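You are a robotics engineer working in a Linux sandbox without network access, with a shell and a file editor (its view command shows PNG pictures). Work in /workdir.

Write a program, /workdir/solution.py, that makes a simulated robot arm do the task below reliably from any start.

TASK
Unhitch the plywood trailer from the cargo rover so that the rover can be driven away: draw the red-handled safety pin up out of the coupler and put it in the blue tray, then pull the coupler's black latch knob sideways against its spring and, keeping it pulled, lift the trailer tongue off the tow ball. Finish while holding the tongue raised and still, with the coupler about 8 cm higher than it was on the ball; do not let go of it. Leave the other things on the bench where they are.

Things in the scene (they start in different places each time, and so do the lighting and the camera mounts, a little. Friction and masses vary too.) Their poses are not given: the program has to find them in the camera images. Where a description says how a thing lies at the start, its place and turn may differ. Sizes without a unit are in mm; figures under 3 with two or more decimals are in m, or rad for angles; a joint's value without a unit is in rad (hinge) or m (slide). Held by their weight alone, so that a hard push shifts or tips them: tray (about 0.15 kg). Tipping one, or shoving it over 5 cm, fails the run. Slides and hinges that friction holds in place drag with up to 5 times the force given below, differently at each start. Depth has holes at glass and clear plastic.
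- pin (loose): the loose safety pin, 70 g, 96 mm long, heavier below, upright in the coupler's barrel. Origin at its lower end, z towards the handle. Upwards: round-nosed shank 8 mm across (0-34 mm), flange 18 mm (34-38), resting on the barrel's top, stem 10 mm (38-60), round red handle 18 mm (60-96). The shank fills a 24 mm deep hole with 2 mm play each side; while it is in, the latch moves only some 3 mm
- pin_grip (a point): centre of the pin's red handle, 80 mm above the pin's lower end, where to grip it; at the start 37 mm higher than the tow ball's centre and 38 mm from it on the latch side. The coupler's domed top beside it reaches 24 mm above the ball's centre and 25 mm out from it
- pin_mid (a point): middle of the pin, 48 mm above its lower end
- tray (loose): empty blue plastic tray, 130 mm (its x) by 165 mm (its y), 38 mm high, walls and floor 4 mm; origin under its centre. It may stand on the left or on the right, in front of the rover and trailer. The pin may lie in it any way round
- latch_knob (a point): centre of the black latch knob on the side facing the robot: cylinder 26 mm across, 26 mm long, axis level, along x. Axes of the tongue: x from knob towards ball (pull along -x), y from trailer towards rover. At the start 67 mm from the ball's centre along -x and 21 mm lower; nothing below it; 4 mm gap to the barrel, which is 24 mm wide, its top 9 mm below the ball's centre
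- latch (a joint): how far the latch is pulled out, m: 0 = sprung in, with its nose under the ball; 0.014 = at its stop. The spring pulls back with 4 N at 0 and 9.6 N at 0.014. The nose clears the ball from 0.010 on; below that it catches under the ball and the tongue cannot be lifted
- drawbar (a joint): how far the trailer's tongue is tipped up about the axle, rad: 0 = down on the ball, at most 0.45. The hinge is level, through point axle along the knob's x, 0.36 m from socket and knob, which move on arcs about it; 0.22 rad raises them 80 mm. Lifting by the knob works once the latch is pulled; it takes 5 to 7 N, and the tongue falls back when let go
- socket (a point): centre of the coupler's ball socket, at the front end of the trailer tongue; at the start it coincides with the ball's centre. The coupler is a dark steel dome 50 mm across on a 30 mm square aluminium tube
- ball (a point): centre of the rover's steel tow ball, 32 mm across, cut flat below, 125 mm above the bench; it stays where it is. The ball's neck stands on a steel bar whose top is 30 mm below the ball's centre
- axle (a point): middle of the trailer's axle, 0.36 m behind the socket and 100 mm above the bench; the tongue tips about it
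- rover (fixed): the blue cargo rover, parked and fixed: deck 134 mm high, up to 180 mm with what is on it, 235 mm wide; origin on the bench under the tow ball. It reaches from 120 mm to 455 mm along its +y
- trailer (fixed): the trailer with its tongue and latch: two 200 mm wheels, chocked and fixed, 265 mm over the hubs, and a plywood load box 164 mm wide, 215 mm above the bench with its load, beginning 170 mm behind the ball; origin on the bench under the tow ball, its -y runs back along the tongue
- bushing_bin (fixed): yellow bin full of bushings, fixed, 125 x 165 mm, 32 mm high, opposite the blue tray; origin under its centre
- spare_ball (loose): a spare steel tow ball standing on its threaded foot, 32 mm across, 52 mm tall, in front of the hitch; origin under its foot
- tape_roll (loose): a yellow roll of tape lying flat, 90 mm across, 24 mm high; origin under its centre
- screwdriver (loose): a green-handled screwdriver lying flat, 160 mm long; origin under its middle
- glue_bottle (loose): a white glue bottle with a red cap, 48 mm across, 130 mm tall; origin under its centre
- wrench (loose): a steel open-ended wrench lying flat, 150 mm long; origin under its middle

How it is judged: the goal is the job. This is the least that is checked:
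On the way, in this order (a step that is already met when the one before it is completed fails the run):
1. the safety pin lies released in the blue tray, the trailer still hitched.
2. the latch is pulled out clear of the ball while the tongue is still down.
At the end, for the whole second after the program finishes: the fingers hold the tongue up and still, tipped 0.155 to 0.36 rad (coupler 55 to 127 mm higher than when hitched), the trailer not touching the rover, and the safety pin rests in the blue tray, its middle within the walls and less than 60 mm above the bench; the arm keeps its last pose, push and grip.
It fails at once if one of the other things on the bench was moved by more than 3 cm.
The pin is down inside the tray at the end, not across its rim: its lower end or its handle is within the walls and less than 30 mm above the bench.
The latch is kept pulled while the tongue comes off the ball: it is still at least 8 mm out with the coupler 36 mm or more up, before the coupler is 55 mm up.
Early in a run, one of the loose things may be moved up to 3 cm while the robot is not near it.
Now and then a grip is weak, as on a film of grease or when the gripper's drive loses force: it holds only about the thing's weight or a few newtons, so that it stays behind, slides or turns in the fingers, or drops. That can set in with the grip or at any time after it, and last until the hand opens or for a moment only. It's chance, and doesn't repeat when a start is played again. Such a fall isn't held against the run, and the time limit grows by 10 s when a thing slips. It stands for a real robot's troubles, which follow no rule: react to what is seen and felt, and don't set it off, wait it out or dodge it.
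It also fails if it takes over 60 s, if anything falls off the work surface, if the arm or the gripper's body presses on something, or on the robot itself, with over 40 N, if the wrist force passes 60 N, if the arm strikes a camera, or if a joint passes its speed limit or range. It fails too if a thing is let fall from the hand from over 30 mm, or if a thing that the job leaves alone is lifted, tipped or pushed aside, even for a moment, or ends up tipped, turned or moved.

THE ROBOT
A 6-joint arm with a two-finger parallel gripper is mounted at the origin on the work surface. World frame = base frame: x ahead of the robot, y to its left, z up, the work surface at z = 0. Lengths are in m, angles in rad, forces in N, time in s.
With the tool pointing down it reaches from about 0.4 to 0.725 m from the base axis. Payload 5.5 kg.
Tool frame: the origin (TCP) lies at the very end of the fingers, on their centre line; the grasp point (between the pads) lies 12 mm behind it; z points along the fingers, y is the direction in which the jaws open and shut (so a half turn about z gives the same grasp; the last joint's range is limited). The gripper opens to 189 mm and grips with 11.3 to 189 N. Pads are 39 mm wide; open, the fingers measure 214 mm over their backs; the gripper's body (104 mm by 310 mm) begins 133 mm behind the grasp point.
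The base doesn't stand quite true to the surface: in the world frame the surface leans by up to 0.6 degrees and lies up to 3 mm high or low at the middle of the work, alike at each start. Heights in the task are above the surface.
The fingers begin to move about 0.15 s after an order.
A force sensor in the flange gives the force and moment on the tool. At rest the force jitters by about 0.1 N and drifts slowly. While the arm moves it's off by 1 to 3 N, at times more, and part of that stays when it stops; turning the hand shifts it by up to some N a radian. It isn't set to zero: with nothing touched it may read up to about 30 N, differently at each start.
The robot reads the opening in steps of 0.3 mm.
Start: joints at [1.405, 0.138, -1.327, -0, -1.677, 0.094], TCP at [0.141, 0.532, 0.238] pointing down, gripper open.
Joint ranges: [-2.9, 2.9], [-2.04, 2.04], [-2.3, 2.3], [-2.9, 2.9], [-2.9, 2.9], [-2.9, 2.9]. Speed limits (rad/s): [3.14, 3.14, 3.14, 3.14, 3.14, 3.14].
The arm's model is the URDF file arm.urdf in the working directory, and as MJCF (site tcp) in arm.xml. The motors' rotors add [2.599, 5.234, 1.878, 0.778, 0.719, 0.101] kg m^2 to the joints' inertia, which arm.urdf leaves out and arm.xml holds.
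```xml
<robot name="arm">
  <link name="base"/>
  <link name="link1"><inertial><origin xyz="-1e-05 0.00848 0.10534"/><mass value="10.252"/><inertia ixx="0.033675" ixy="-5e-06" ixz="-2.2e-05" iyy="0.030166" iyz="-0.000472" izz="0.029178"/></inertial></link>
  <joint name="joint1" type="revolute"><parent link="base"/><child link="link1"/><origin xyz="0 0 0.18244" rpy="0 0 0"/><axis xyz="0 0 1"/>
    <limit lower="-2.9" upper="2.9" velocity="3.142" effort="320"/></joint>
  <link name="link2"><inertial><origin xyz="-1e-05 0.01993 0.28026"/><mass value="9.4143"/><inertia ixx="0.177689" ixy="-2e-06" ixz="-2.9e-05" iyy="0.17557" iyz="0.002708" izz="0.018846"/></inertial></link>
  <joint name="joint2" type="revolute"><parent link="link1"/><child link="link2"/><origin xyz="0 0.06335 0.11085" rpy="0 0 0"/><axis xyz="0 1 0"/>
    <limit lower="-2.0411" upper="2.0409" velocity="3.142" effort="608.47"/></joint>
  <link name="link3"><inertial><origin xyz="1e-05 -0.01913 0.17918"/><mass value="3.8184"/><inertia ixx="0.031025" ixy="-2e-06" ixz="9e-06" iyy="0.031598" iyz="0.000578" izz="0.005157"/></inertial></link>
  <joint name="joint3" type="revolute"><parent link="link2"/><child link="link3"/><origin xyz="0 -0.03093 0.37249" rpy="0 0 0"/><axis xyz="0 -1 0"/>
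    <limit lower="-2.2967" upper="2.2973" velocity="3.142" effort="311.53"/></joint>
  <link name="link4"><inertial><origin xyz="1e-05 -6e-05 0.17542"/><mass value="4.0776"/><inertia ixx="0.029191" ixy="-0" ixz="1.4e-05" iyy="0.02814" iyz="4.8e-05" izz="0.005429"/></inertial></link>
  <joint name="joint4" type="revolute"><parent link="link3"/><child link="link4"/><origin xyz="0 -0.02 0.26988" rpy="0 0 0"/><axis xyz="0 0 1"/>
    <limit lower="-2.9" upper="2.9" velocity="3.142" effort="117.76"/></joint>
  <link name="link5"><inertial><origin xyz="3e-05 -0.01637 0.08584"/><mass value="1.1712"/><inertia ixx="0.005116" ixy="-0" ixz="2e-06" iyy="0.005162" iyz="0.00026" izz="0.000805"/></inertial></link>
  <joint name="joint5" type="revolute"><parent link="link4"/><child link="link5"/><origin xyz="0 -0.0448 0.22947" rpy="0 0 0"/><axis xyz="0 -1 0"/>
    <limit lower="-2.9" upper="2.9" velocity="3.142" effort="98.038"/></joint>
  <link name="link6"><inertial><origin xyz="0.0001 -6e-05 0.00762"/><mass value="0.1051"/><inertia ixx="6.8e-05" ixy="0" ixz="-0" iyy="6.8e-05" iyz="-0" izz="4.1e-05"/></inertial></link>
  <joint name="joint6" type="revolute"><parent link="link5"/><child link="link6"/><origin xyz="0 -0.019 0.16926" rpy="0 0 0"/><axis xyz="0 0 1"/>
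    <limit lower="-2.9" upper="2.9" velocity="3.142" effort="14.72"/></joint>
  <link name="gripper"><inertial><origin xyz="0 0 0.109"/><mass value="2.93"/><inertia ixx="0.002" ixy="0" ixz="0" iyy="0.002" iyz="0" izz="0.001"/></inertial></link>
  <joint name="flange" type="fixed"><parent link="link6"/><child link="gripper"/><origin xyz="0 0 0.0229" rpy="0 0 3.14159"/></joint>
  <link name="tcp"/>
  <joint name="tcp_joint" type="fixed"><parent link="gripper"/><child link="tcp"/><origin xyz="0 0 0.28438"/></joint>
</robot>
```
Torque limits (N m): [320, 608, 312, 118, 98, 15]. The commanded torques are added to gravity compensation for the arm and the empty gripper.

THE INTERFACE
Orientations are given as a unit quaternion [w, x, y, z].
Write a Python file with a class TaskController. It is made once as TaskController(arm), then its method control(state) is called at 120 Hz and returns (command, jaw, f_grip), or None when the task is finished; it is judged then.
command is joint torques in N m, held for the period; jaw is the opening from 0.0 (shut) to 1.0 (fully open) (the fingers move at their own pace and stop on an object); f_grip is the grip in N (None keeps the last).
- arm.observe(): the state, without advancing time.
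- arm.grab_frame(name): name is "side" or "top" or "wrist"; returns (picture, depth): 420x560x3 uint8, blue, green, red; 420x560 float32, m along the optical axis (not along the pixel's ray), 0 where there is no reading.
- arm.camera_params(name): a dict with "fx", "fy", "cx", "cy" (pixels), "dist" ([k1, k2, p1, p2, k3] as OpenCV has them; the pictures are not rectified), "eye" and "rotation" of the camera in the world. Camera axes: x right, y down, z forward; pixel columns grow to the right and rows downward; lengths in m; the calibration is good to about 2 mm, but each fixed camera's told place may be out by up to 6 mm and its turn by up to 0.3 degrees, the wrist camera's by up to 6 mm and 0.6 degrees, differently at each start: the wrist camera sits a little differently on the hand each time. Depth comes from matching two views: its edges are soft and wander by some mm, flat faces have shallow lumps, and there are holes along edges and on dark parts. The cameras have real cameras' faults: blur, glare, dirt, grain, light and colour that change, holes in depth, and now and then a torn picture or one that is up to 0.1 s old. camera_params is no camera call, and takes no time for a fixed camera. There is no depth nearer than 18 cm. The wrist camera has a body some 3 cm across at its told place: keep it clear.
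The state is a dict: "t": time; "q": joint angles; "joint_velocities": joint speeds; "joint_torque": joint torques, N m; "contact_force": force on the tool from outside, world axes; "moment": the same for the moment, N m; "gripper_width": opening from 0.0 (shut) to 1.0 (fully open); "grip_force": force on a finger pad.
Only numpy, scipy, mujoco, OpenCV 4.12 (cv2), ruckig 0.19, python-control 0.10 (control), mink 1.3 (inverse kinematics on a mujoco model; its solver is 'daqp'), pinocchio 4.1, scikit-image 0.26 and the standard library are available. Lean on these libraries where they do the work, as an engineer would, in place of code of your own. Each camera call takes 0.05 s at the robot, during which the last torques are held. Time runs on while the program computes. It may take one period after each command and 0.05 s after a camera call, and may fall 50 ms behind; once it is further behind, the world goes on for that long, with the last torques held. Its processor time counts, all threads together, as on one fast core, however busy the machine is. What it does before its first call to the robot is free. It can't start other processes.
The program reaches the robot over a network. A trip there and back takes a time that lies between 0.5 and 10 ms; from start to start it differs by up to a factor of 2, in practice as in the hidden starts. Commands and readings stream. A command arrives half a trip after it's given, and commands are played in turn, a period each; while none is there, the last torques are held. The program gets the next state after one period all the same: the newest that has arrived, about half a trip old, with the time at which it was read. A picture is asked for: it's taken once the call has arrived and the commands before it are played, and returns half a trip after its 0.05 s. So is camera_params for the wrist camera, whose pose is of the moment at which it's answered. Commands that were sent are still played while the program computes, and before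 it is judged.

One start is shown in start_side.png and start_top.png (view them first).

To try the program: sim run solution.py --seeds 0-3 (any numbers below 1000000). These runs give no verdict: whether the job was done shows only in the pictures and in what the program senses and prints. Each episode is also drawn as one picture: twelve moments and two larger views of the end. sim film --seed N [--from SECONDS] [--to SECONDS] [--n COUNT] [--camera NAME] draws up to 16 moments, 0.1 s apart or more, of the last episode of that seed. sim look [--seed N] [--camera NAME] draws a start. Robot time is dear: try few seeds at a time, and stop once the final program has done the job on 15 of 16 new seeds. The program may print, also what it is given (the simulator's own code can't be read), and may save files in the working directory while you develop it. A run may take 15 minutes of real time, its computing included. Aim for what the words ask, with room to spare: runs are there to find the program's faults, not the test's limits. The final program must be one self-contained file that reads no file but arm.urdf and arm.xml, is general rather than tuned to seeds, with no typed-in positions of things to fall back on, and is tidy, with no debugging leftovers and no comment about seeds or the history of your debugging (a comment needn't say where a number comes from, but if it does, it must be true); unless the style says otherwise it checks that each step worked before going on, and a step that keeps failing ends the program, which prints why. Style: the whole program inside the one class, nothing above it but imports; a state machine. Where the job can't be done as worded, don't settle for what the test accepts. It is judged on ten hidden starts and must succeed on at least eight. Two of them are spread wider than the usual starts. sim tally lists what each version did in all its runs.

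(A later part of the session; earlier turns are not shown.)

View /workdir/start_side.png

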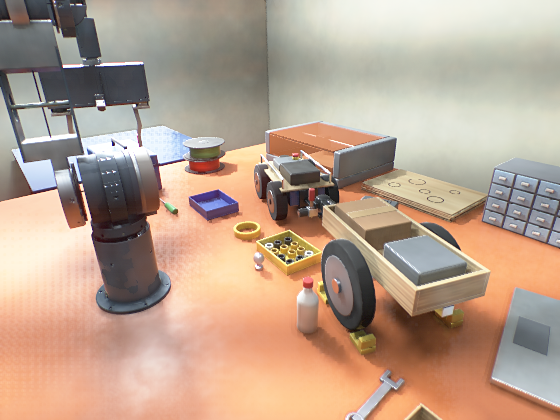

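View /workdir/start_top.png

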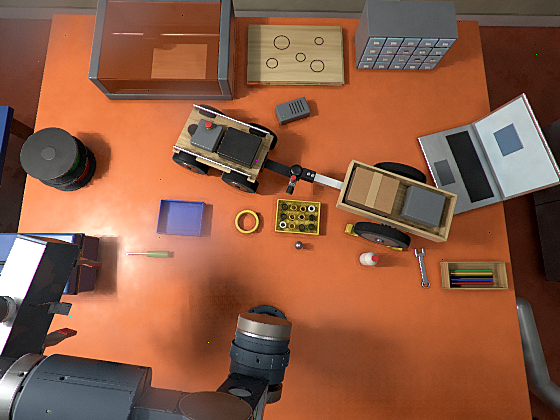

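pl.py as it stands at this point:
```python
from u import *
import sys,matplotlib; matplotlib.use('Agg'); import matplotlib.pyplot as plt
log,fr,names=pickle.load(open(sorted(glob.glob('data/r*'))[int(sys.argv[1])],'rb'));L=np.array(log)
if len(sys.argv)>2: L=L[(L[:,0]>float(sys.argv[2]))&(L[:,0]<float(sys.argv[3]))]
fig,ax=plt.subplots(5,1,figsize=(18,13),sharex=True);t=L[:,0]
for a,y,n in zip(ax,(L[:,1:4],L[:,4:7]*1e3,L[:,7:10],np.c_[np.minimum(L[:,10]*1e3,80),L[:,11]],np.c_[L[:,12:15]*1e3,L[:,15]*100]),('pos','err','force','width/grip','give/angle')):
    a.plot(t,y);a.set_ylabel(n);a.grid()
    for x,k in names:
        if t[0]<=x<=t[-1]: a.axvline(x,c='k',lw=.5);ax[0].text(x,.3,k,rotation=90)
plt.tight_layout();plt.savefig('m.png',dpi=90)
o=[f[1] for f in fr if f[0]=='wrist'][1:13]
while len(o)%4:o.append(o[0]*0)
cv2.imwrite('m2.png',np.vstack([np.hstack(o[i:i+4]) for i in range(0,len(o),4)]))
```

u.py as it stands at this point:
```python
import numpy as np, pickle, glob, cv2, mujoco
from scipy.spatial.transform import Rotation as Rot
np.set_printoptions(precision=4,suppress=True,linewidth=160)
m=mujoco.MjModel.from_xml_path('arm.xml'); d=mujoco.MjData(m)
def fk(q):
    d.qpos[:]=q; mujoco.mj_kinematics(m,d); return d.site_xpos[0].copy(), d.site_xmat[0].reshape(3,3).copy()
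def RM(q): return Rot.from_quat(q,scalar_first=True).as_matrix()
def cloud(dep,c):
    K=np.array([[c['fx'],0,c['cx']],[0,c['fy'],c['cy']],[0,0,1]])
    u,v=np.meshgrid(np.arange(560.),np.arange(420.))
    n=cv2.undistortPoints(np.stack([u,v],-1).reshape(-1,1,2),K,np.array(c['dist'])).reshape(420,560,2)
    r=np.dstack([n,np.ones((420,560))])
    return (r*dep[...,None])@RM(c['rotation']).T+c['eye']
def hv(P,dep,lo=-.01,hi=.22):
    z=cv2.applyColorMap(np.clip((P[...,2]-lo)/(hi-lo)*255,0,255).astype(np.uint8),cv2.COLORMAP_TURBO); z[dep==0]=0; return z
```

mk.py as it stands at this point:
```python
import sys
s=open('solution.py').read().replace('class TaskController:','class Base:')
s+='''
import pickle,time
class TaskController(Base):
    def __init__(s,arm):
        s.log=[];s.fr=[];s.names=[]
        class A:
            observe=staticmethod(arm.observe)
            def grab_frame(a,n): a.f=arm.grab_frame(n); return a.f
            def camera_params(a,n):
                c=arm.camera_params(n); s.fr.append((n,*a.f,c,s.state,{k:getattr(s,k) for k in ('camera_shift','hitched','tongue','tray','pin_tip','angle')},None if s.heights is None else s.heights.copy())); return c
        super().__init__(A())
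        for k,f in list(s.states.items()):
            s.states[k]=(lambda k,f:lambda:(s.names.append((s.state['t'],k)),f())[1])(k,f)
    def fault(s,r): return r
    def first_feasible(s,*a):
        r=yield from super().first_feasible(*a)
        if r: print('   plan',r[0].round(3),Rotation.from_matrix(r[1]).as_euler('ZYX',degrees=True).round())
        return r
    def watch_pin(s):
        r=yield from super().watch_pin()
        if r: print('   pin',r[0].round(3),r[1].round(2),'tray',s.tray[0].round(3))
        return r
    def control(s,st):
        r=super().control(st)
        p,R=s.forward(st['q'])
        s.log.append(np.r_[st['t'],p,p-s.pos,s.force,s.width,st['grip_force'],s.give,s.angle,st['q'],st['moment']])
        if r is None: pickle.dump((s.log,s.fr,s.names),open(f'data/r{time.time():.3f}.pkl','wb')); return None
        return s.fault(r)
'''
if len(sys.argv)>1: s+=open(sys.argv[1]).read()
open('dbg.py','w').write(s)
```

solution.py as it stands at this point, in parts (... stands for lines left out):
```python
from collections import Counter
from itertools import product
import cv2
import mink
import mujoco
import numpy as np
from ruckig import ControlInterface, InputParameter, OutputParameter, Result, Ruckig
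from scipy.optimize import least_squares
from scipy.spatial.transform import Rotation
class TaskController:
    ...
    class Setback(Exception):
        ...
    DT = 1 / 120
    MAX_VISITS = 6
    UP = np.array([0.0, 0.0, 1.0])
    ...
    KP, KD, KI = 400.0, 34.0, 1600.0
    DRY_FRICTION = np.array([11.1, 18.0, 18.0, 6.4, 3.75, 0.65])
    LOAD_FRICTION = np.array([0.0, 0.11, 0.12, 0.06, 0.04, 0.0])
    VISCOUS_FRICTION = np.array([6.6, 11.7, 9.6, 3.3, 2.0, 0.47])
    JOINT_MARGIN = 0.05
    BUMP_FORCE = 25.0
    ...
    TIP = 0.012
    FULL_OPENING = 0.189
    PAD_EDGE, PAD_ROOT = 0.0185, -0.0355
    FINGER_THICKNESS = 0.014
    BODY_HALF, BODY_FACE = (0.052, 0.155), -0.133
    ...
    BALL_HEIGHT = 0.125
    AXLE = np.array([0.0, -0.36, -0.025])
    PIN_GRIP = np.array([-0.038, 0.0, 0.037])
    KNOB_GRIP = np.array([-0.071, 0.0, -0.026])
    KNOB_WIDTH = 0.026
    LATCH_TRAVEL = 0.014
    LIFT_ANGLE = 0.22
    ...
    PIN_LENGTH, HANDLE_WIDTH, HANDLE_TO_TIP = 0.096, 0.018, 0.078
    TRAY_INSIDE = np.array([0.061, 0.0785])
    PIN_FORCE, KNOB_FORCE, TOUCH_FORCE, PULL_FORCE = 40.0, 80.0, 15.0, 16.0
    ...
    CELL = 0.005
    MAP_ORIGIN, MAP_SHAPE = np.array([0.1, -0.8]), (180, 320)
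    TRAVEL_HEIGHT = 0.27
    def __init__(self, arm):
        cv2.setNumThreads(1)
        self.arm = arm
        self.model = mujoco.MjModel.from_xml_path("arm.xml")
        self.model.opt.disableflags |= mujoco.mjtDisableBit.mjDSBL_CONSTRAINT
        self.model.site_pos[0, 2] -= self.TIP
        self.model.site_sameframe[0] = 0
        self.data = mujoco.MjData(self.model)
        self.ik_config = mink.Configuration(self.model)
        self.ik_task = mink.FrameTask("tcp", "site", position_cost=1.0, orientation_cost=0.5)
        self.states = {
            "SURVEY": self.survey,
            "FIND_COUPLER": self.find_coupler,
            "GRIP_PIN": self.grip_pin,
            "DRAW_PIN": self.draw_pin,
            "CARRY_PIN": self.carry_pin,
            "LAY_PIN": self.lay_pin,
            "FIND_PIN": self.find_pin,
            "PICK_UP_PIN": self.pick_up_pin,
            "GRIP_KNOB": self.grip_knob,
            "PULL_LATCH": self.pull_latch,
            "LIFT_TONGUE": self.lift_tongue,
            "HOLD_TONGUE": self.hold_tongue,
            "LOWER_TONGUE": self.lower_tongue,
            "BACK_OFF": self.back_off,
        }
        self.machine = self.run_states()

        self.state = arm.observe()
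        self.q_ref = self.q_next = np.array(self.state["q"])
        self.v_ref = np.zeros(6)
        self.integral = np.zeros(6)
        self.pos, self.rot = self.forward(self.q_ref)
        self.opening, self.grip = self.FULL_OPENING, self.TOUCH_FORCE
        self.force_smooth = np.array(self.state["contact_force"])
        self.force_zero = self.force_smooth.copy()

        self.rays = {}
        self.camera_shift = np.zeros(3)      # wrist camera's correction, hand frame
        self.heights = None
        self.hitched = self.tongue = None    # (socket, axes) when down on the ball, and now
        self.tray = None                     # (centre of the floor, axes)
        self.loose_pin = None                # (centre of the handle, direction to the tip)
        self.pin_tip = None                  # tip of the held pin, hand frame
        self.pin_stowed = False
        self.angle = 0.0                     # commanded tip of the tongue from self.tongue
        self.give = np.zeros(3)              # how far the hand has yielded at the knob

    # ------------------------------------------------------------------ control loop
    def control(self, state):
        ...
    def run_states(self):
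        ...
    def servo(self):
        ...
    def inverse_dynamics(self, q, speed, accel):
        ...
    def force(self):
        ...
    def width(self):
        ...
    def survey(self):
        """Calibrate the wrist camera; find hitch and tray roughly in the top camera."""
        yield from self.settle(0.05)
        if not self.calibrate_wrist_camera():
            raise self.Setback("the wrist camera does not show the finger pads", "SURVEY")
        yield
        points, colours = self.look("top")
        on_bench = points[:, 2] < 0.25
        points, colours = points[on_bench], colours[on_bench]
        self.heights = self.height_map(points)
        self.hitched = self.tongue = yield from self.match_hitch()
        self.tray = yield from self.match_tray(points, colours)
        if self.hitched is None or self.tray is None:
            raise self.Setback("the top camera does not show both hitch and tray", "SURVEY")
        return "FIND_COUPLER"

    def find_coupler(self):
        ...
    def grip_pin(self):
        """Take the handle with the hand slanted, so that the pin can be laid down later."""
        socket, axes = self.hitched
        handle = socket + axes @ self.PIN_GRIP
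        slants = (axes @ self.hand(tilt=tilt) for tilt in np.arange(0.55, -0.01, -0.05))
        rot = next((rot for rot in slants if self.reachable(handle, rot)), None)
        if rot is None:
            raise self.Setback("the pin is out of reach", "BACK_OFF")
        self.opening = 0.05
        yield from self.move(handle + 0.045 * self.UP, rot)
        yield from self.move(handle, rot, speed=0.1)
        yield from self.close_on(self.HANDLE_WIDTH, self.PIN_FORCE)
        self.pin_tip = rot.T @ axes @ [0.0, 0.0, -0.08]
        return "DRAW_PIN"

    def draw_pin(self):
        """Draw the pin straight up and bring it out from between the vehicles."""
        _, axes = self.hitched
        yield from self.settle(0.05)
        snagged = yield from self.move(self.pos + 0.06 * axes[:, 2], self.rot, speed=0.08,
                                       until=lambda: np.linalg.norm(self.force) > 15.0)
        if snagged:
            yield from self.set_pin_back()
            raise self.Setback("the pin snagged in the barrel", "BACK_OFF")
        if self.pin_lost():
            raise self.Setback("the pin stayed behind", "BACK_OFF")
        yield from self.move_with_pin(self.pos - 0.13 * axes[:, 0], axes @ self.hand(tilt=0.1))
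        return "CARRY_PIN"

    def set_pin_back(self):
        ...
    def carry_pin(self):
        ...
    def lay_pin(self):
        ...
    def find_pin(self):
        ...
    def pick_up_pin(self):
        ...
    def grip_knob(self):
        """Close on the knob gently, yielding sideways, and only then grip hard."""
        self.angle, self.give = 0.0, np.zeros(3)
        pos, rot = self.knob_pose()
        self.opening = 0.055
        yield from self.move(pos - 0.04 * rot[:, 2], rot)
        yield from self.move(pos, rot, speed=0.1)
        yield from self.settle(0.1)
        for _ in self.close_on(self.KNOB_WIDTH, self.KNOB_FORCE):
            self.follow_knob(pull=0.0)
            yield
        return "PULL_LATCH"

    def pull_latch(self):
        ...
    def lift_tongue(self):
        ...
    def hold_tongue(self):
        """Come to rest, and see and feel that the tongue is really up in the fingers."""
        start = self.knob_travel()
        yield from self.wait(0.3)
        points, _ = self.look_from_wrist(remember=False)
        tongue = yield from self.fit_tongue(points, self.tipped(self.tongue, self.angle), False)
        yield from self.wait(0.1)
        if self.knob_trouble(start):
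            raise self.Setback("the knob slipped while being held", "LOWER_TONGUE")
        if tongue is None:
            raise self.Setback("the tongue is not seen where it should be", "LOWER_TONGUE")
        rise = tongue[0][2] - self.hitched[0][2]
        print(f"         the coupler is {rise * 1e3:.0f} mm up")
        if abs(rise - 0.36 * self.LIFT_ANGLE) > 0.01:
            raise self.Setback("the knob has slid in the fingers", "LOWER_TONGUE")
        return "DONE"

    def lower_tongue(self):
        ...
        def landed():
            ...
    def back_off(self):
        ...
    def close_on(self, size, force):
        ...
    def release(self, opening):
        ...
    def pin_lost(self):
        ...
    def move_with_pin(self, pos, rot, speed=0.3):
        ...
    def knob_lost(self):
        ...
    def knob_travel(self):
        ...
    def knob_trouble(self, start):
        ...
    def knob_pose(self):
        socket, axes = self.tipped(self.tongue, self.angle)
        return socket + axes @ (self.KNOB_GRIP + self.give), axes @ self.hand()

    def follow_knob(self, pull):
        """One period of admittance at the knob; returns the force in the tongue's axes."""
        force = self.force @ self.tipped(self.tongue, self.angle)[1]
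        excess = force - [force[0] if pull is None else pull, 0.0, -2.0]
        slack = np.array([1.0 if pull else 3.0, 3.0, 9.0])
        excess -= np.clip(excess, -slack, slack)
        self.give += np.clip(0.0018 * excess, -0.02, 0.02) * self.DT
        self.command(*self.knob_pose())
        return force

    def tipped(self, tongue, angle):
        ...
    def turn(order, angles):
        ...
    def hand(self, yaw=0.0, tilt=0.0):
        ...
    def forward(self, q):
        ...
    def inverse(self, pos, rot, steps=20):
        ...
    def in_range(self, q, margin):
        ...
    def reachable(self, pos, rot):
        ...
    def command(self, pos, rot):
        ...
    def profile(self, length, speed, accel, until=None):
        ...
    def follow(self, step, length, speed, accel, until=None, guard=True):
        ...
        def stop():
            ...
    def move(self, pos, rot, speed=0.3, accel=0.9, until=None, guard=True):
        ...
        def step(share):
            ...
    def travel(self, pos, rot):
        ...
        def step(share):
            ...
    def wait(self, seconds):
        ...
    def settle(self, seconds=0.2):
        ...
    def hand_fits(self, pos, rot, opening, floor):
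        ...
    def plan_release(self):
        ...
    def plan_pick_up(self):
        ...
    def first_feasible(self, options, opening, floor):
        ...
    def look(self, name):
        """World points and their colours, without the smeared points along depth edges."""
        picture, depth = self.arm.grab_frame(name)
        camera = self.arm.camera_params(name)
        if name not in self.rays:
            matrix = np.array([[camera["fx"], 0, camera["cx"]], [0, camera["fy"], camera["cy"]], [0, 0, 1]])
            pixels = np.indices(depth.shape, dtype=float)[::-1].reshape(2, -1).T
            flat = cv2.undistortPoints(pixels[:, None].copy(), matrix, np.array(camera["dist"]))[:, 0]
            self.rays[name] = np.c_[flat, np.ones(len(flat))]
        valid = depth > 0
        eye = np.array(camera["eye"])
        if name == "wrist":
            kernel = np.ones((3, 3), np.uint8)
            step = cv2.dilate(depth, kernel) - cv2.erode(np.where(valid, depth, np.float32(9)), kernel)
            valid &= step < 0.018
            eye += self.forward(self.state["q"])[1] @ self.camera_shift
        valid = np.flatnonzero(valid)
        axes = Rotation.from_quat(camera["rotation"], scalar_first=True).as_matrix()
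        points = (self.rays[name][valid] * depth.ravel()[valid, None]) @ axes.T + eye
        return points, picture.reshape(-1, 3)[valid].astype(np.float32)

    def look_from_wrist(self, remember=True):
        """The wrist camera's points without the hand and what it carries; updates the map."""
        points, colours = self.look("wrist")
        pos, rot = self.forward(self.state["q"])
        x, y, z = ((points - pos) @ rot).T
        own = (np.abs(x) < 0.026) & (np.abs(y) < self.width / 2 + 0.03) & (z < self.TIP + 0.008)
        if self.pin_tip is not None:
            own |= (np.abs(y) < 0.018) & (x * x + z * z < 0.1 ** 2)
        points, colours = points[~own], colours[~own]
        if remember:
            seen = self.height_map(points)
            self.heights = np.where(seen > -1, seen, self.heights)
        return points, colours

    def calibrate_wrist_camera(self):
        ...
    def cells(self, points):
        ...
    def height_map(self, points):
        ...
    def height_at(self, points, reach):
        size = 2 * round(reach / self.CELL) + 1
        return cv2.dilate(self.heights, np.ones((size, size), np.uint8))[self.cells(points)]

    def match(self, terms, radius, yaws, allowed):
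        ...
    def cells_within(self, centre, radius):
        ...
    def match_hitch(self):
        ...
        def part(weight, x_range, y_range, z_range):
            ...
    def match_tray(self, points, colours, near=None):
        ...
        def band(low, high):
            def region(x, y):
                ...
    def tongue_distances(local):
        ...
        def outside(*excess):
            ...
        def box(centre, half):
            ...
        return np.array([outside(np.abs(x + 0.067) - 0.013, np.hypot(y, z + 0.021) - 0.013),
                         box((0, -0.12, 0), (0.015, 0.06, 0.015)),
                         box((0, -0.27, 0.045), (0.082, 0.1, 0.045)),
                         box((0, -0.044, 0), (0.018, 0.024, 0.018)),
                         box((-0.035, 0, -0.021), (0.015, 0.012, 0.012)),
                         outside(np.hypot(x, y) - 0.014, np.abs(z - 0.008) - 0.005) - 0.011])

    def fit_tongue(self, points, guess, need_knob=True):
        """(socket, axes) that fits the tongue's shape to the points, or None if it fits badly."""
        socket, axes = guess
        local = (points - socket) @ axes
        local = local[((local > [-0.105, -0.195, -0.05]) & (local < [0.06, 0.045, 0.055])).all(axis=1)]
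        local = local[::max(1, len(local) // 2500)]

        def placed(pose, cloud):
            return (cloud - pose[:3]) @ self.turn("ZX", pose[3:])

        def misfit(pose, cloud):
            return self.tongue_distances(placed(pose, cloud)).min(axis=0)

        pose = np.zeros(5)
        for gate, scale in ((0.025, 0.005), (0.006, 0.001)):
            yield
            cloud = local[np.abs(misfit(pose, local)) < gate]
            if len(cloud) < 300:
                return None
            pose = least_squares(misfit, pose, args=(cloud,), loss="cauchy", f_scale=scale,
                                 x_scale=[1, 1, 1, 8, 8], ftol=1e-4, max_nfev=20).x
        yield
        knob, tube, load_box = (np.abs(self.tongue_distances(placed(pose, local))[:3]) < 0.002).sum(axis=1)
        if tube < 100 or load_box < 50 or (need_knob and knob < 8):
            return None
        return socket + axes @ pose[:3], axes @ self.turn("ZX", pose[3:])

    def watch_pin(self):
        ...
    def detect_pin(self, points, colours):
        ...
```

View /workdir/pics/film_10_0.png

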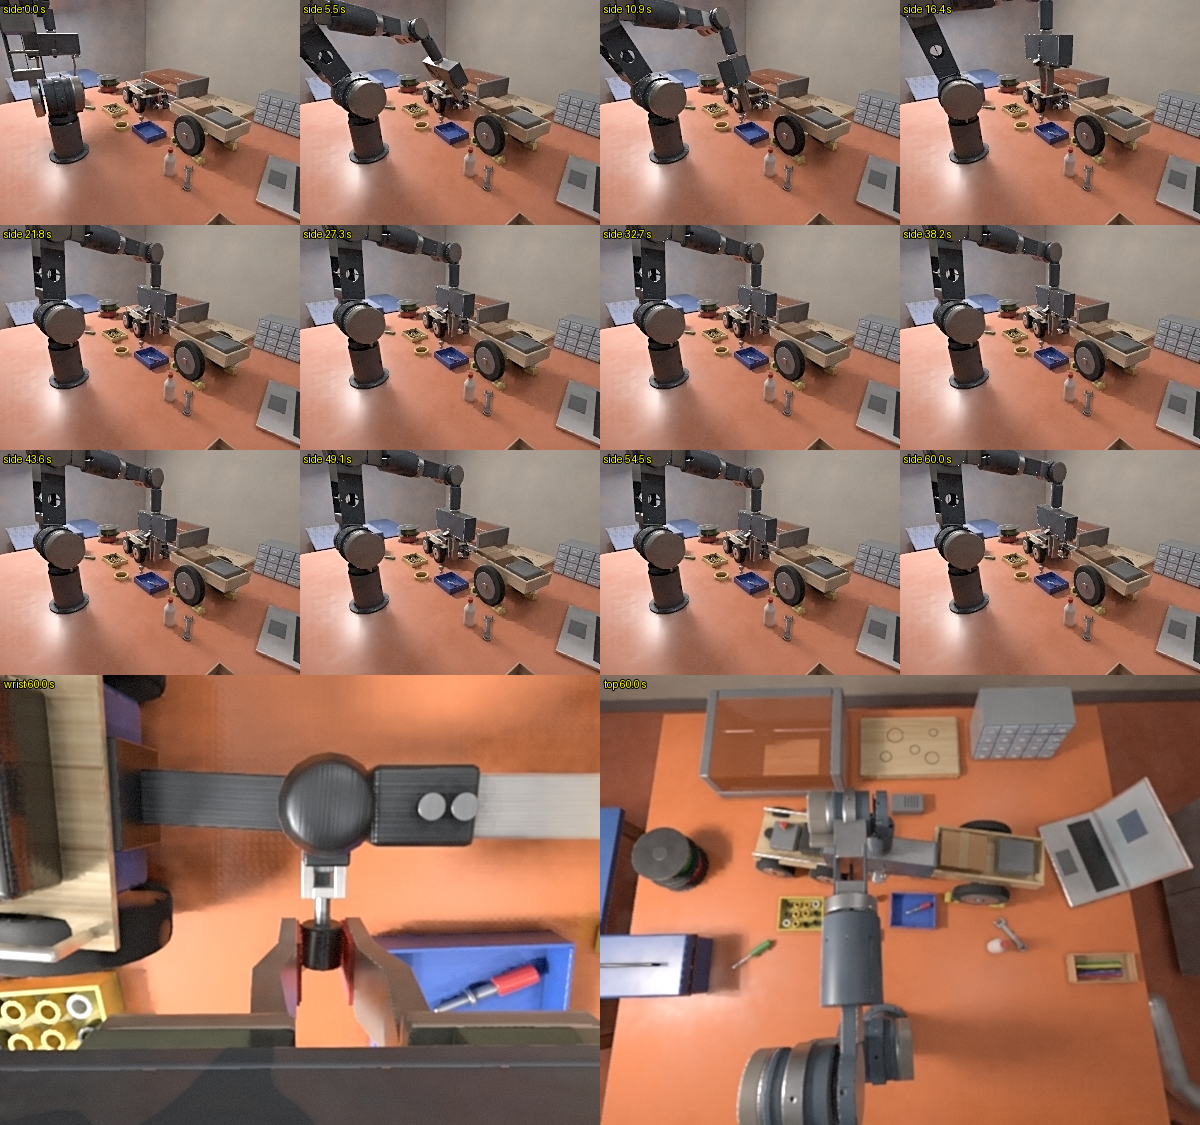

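```bash
cd /workdir; python - <<'E'
s=open('solution.py').read()
a=s.index("        tongue = yield from self.fit_tongue(points, self.tipped(self.tongue, self.angle), False)")
b=s.index('        print(f"         the coupler is')
s=s[:a]+'''        socket, axes = self.tipped(self.tongue, self.angle)
        x, y, z = ((points - socket) @ axes).T
        tube_top = z[(np.abs(x) < 0.008) & (np.abs(y + 0.095) < 0.02) & (z > -0.06)]
        yield from self.wait(0.05)
        if self.knob_trouble(start):
            raise self.Setback("the knob slipped while being held", "LOWER_TONGUE")
        if len(tube_top) < 20:
            raise self.Setback("the tongue is not seen where it should be", "LOWER_TONGUE")
        sag = (0.015 - np.median(tube_top)) * 0.36 / (0.36 - 0.095)
        rise = socket[2] - sag - self.hitched[0][2]
'''+s[b:]
s=s.replace("guess, need_knob=True)","guess)").replace("(need_knob and knob < 8)","knob < 8")
open('solution.py','w').write(s)
s=open('mk.py').read()
s=s.replace("if r is None: pickle","if r is None or st['t']>58.5: pickle")
open('mk.py','w').write(s)
E
python mk.py; sim run dbg.py --seeds 0; python pl.py -1; python -c "
from u import *
log,fr,names=pickle.load(open(sorted(glob.glob('data/r*'))[-1],'rb'))
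H=fr[4][6][::-1,::-1];cv2.imwrite('m3.png',cv2.resize(hv(np.dstack([H]*3),H>-1),None,fx=5,fy=5,interpolation=0))"
```

View /workdir/m.png

View /workdir/m2.png

View /workdir/m3.png

```text
seed 0: ran (26.91 s, 0.3 s of it while the program computed)
  peaks (forces smoothed over 0.04 s; joint_speed as a share of its limit): {'wrist_N': 22.82, 'joint_speed': 0.56}
  printed:
      0.0 s  SURVEY
      1.1 s  FIND_COUPLER
      2.9 s  GRIP_PIN
      5.9 s  DRAW_PIN
      7.8 s  CARRY_PIN
      9.4 s  LAY_PIN
       plan [ 0.435 -0.092  0.083] [-120.  -17.  180.]
     13.8 s  FIND_PIN
       pin [ 0.395 -0.15   0.011] [0.56 0.83 0.  ] tray [ 0.422 -0.113  0.003]
     18.1 s  FIND_COUPLER
     19.2 s  GRIP_KNOB
     22.2 s  PULL_LATCH
     23.4 s  LIFT_TONGUE
     25.2 s  HOLD_TONGUE
             the coupler is 79 mm up
     25.6 s  Done: pin in the tray, tongue held up.
seed 0 drawn, picture: /workdir/pics/film_11_0.png
1 run
```

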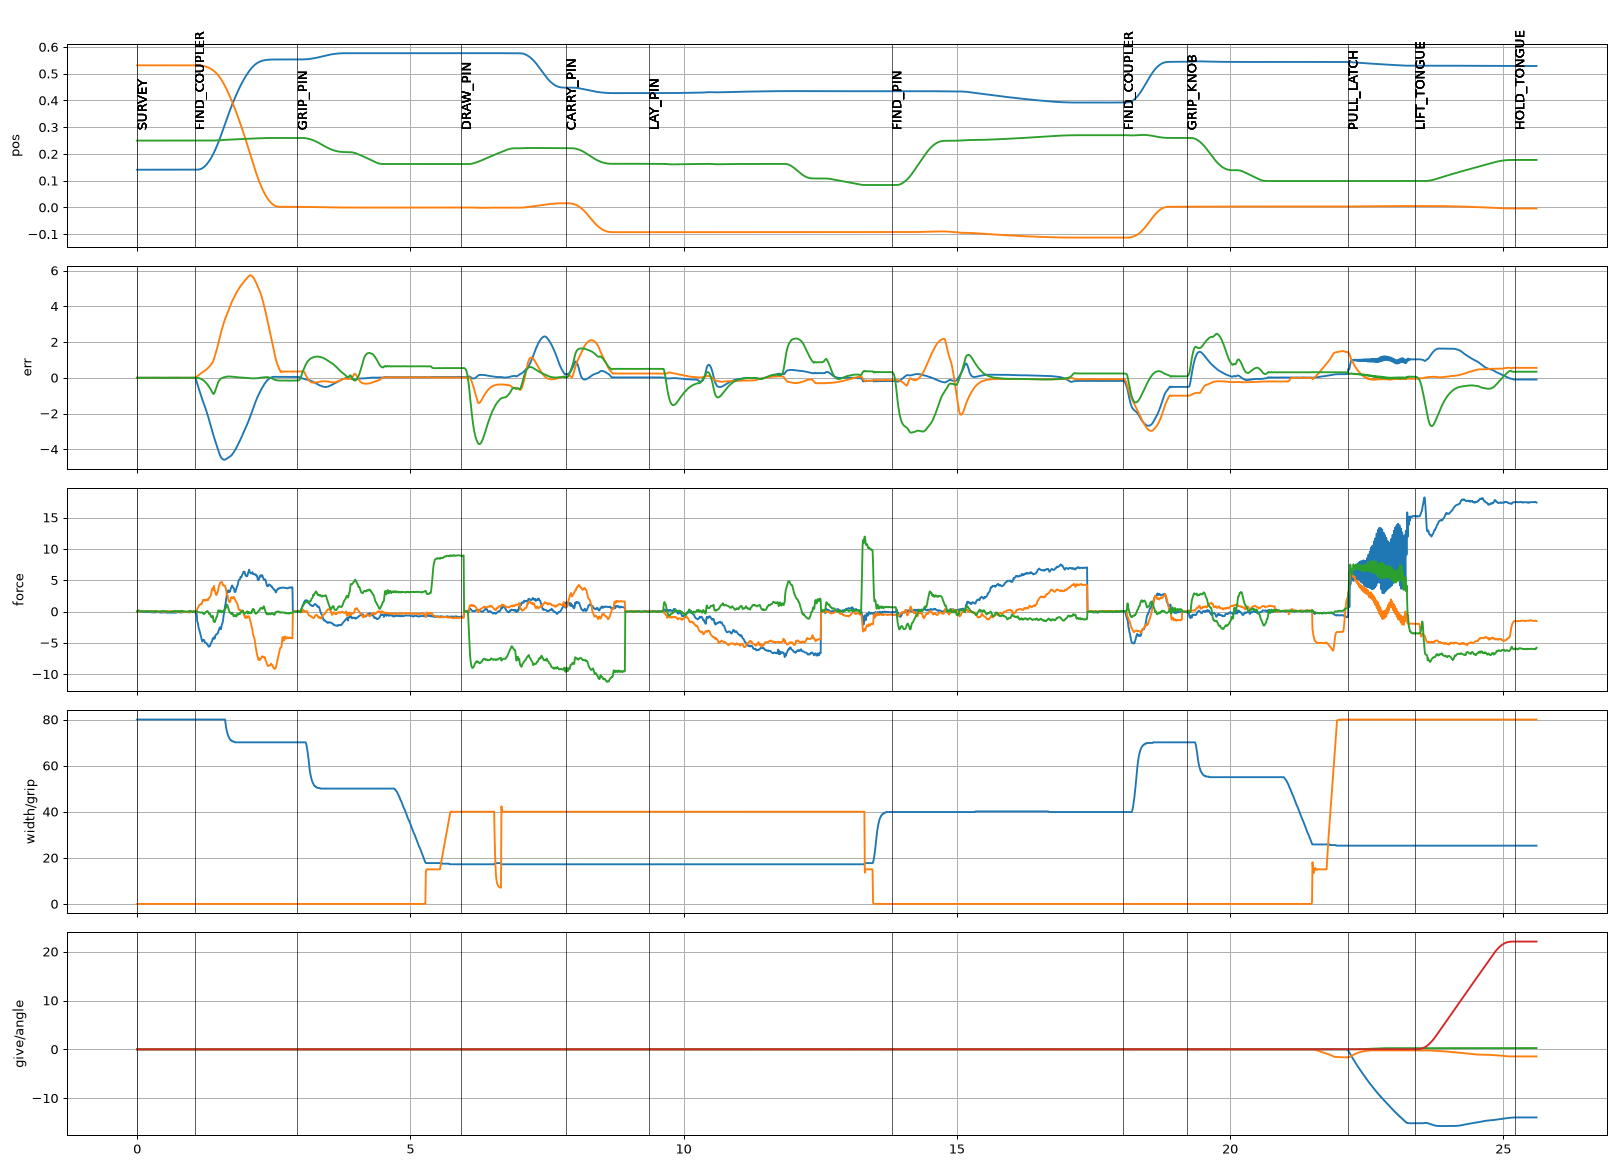

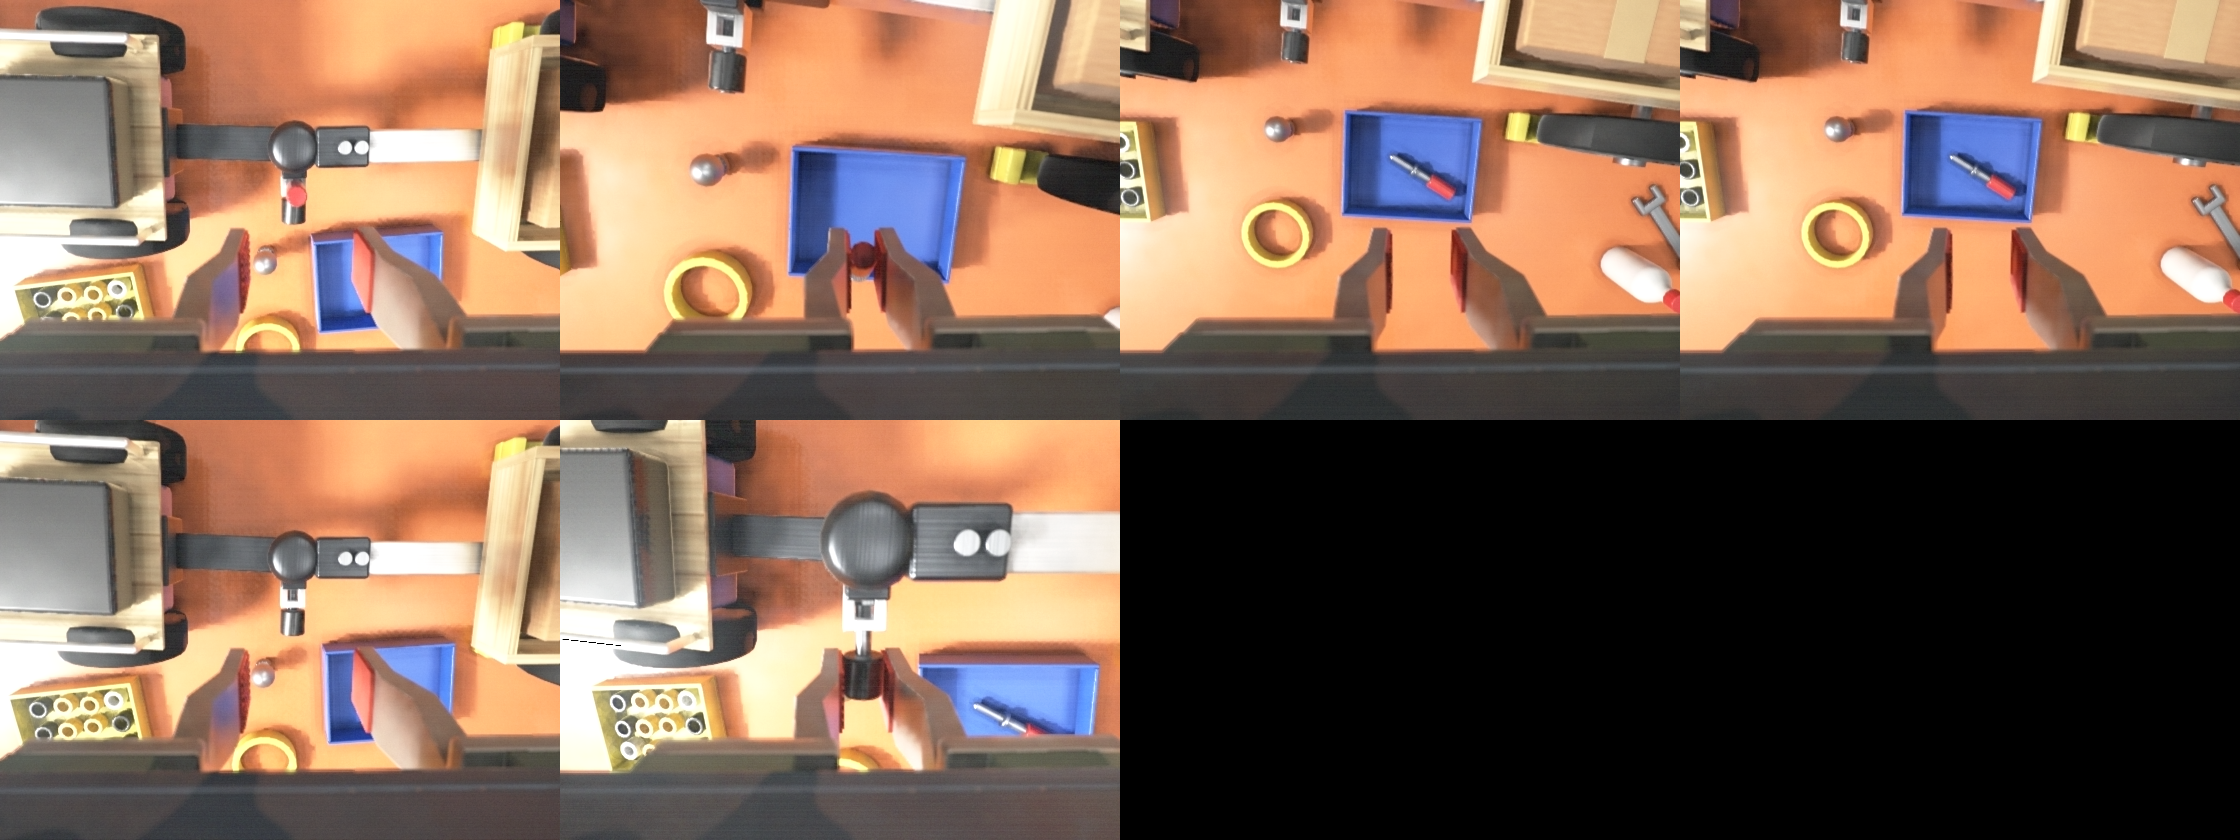

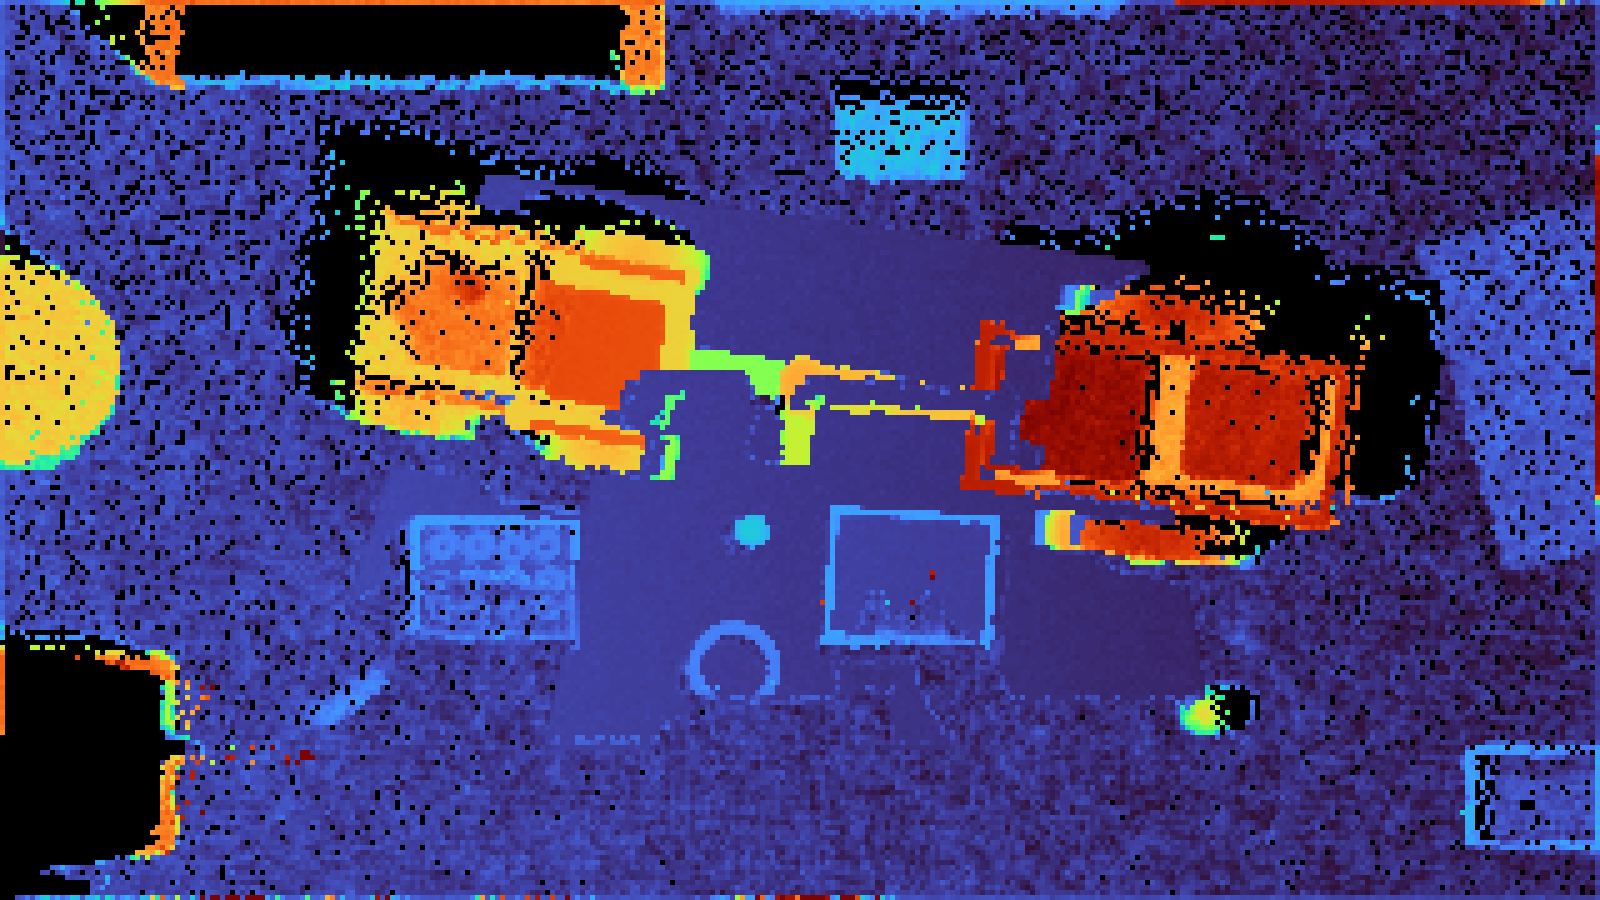

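```bash
cd /workdir; python - <<'E'
s=open('solution.py').read()
def rep(a,b):
    global s
    assert s.count(a)==1,(a,s.count(a)); s=s.replace(a,b)
rep("""        self.heights = None
""","""        self.heights = None                  # latest height of what stands in each cell
        self.tall = None                     # the tall things alone; the wrist camera sees under them
""")
rep("""        self.heights = self.height_map(points)
""","""        self.heights = self.height_map(points)
        smooth = cv2.medianBlur(self.heights, 3)
        self.tall = np.where(smooth > 0.08, smooth, np.float32(-1))
""")
rep("""            self.heights = np.where(seen > -1, seen, self.heights)
""","""            self.heights = np.where(seen > -1, seen, self.heights)
""")
rep("""        return cv2.dilate(self.heights, np.ones((size, size), np.uint8))[self.cells(points)]
""","""        heights = np.maximum(self.heights, self.tall)
        return cv2.dilate(heights, np.ones((size, size), np.uint8))[self.cells(points)]
""")
rep("""            valid &= step < 0.018
""","""            valid &= step < 0.018
            valid &= cv2.boxFilter(valid.astype(np.uint8), -1, (5, 5), normalize=False) > 10
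""")
rep("""        self.hitched = self.tongue = yield from self.match_hitch()
""","""        self.hitched = self.tongue = yield from self.match_hitch()
        self.heights = smooth
""")
rep("""        self.give = np.zeros(3)              # how far the hand has yielded at the knob
""","""        self.give = np.zeros(3)              # how far the hand has yielded at the knob
        self.give_speed = np.zeros(3)
""")
rep("self.angle, self.give = 0.0, np.zeros(3)","self.angle, self.give, self.give_speed = 0.0, np.zeros(3), np.zeros(3)")
rep("""        self.give += np.clip(0.0018 * excess, -0.02, 0.02) * self.DT
""","""        self.give_speed += 0.12 * (np.clip(0.0015 * excess, -0.02, 0.02) - self.give_speed)
        self.give += self.give_speed * self.DT
""")
rep("""        yield from self.move(handle, rot, speed=0.1)
""","""        yield from self.move(handle, rot, speed=0.1)
        yield from self.settle(0.05)
""")
rep("""        yield from self.settle(0.05)
        snagged""","""        snagged""")
rep("1.3, 2.8)","1.7, 3.0)")
open('solution.py','w').write(s)
E
python mk.py; sim run dbg.py --seeds 1-3; python pl.py -1;sim tally | tail -2
```

View /workdir/m.png

```text
seed 1: ran (26.73 s, 0.62 s of it while the program computed)
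  peaks (forces smoothed over 0.04 s; joint_speed as a share of its limit): {'wrist_N': 22.6, 'joint_speed': 0.54}
  printed:
      0.0 s  SURVEY
      1.4 s  FIND_COUPLER
      3.0 s  GRIP_PIN
      6.0 s  DRAW_PIN
      7.9 s  CARRY_PIN
      9.4 s  LAY_PIN
       plan [0.383 0.178 0.04 ] [-90.  34. 180.]
     14.4 s  FIND_PIN
       pin [0.382 0.169 0.013] [0.03 1.   0.  ] tray [0.383 0.208 0.005]
     17.6 s  FIND_COUPLER
     18.8 s  GRIP_KNOB
     21.7 s  PULL_LATCH
     23.2 s  LIFT_TONGUE
     25.0 s  HOLD_TONGUE
             the coupler is 79 mm up
     25.4 s  Done: pin in the tray, tongue held up.
seed 2: ran (26.64 s, 0.58 s of it while the program computed)
  peaks (forces smoothed over 0.04 s; joint_speed as a share of its limit): {'wrist_N': 26.14, 'joint_speed': 0.54}
  printed:
      0.0 s  SURVEY
      1.3 s  FIND_COUPLER
      3.2 s  GRIP_PIN
      6.2 s  DRAW_PIN
      8.1 s  CARRY_PIN
      9.6 s  LAY_PIN
       plan [ 0.402 -0.18   0.066] [ 90.   9. 180.]
     14.0 s  FIND_PIN
       pin [ 0.404 -0.144  0.011] [-0.1  -0.99  0.  ] tray [ 0.397 -0.188  0.002]
     17.4 s  FIND_COUPLER
     18.5 s  GRIP_KNOB
     21.4 s  PULL_LATCH
     23.1 s  LIFT_TONGUE
     24.9 s  HOLD_TONGUE
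             the coupler is 79 mm up
     25.3 s  Done: pin in the tray, tongue held up.
seed 3: ran (20.4 s, 0.61 s of it while the program computed)
  peaks (forces smoothed over 0.04 s; joint_speed as a share of its limit): {'wrist_N': 18.58, 'joint_speed': 0.72}
  printed:
      0.0 s  SURVEY
      1.4 s  FIND_COUPLER
      3.2 s  GRIP_PIN
      6.2 s  DRAW_PIN
      8.1 s  CARRY_PIN
     10.4 s  LAY_PIN
       plan [0.462 0.343 0.041] [ 60.  34. 180.]
     15.0 s  FIND_PIN
             the move is beyond the arm's range
     15.7 s  BACK_OFF
             the move is beyond the arm's range
     16.4 s  BACK_OFF
             the move is beyond the arm's range
     17.1 s  BACK_OFF
             the move is beyond the arm's range
     17.6 s  BACK_OFF
             the move is beyond the arm's range
     18.1 s  BACK_OFF
             the move is beyond the arm's range
     18.6 s  BACK_OFF
             the move is beyond the arm's range
    Giving up: BACK_OFF keeps being needed. Last trouble: the move is beyond the arm's range.
seed 1 drawn, picture: /workdir/pics/film_14_1.png
seed 2 drawn, picture: /workdir/pics/film_14_2.png
seed 3 drawn, picture: /workdir/pics/film_14_3.png
3 run
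version 7, dbg.py: 3 runs, on seeds 1-3; peak wrist force 26 N, highest fall 3 mm, largest shift of a thing to be left alone 0 mm
The program as it stands hasn't run.
```

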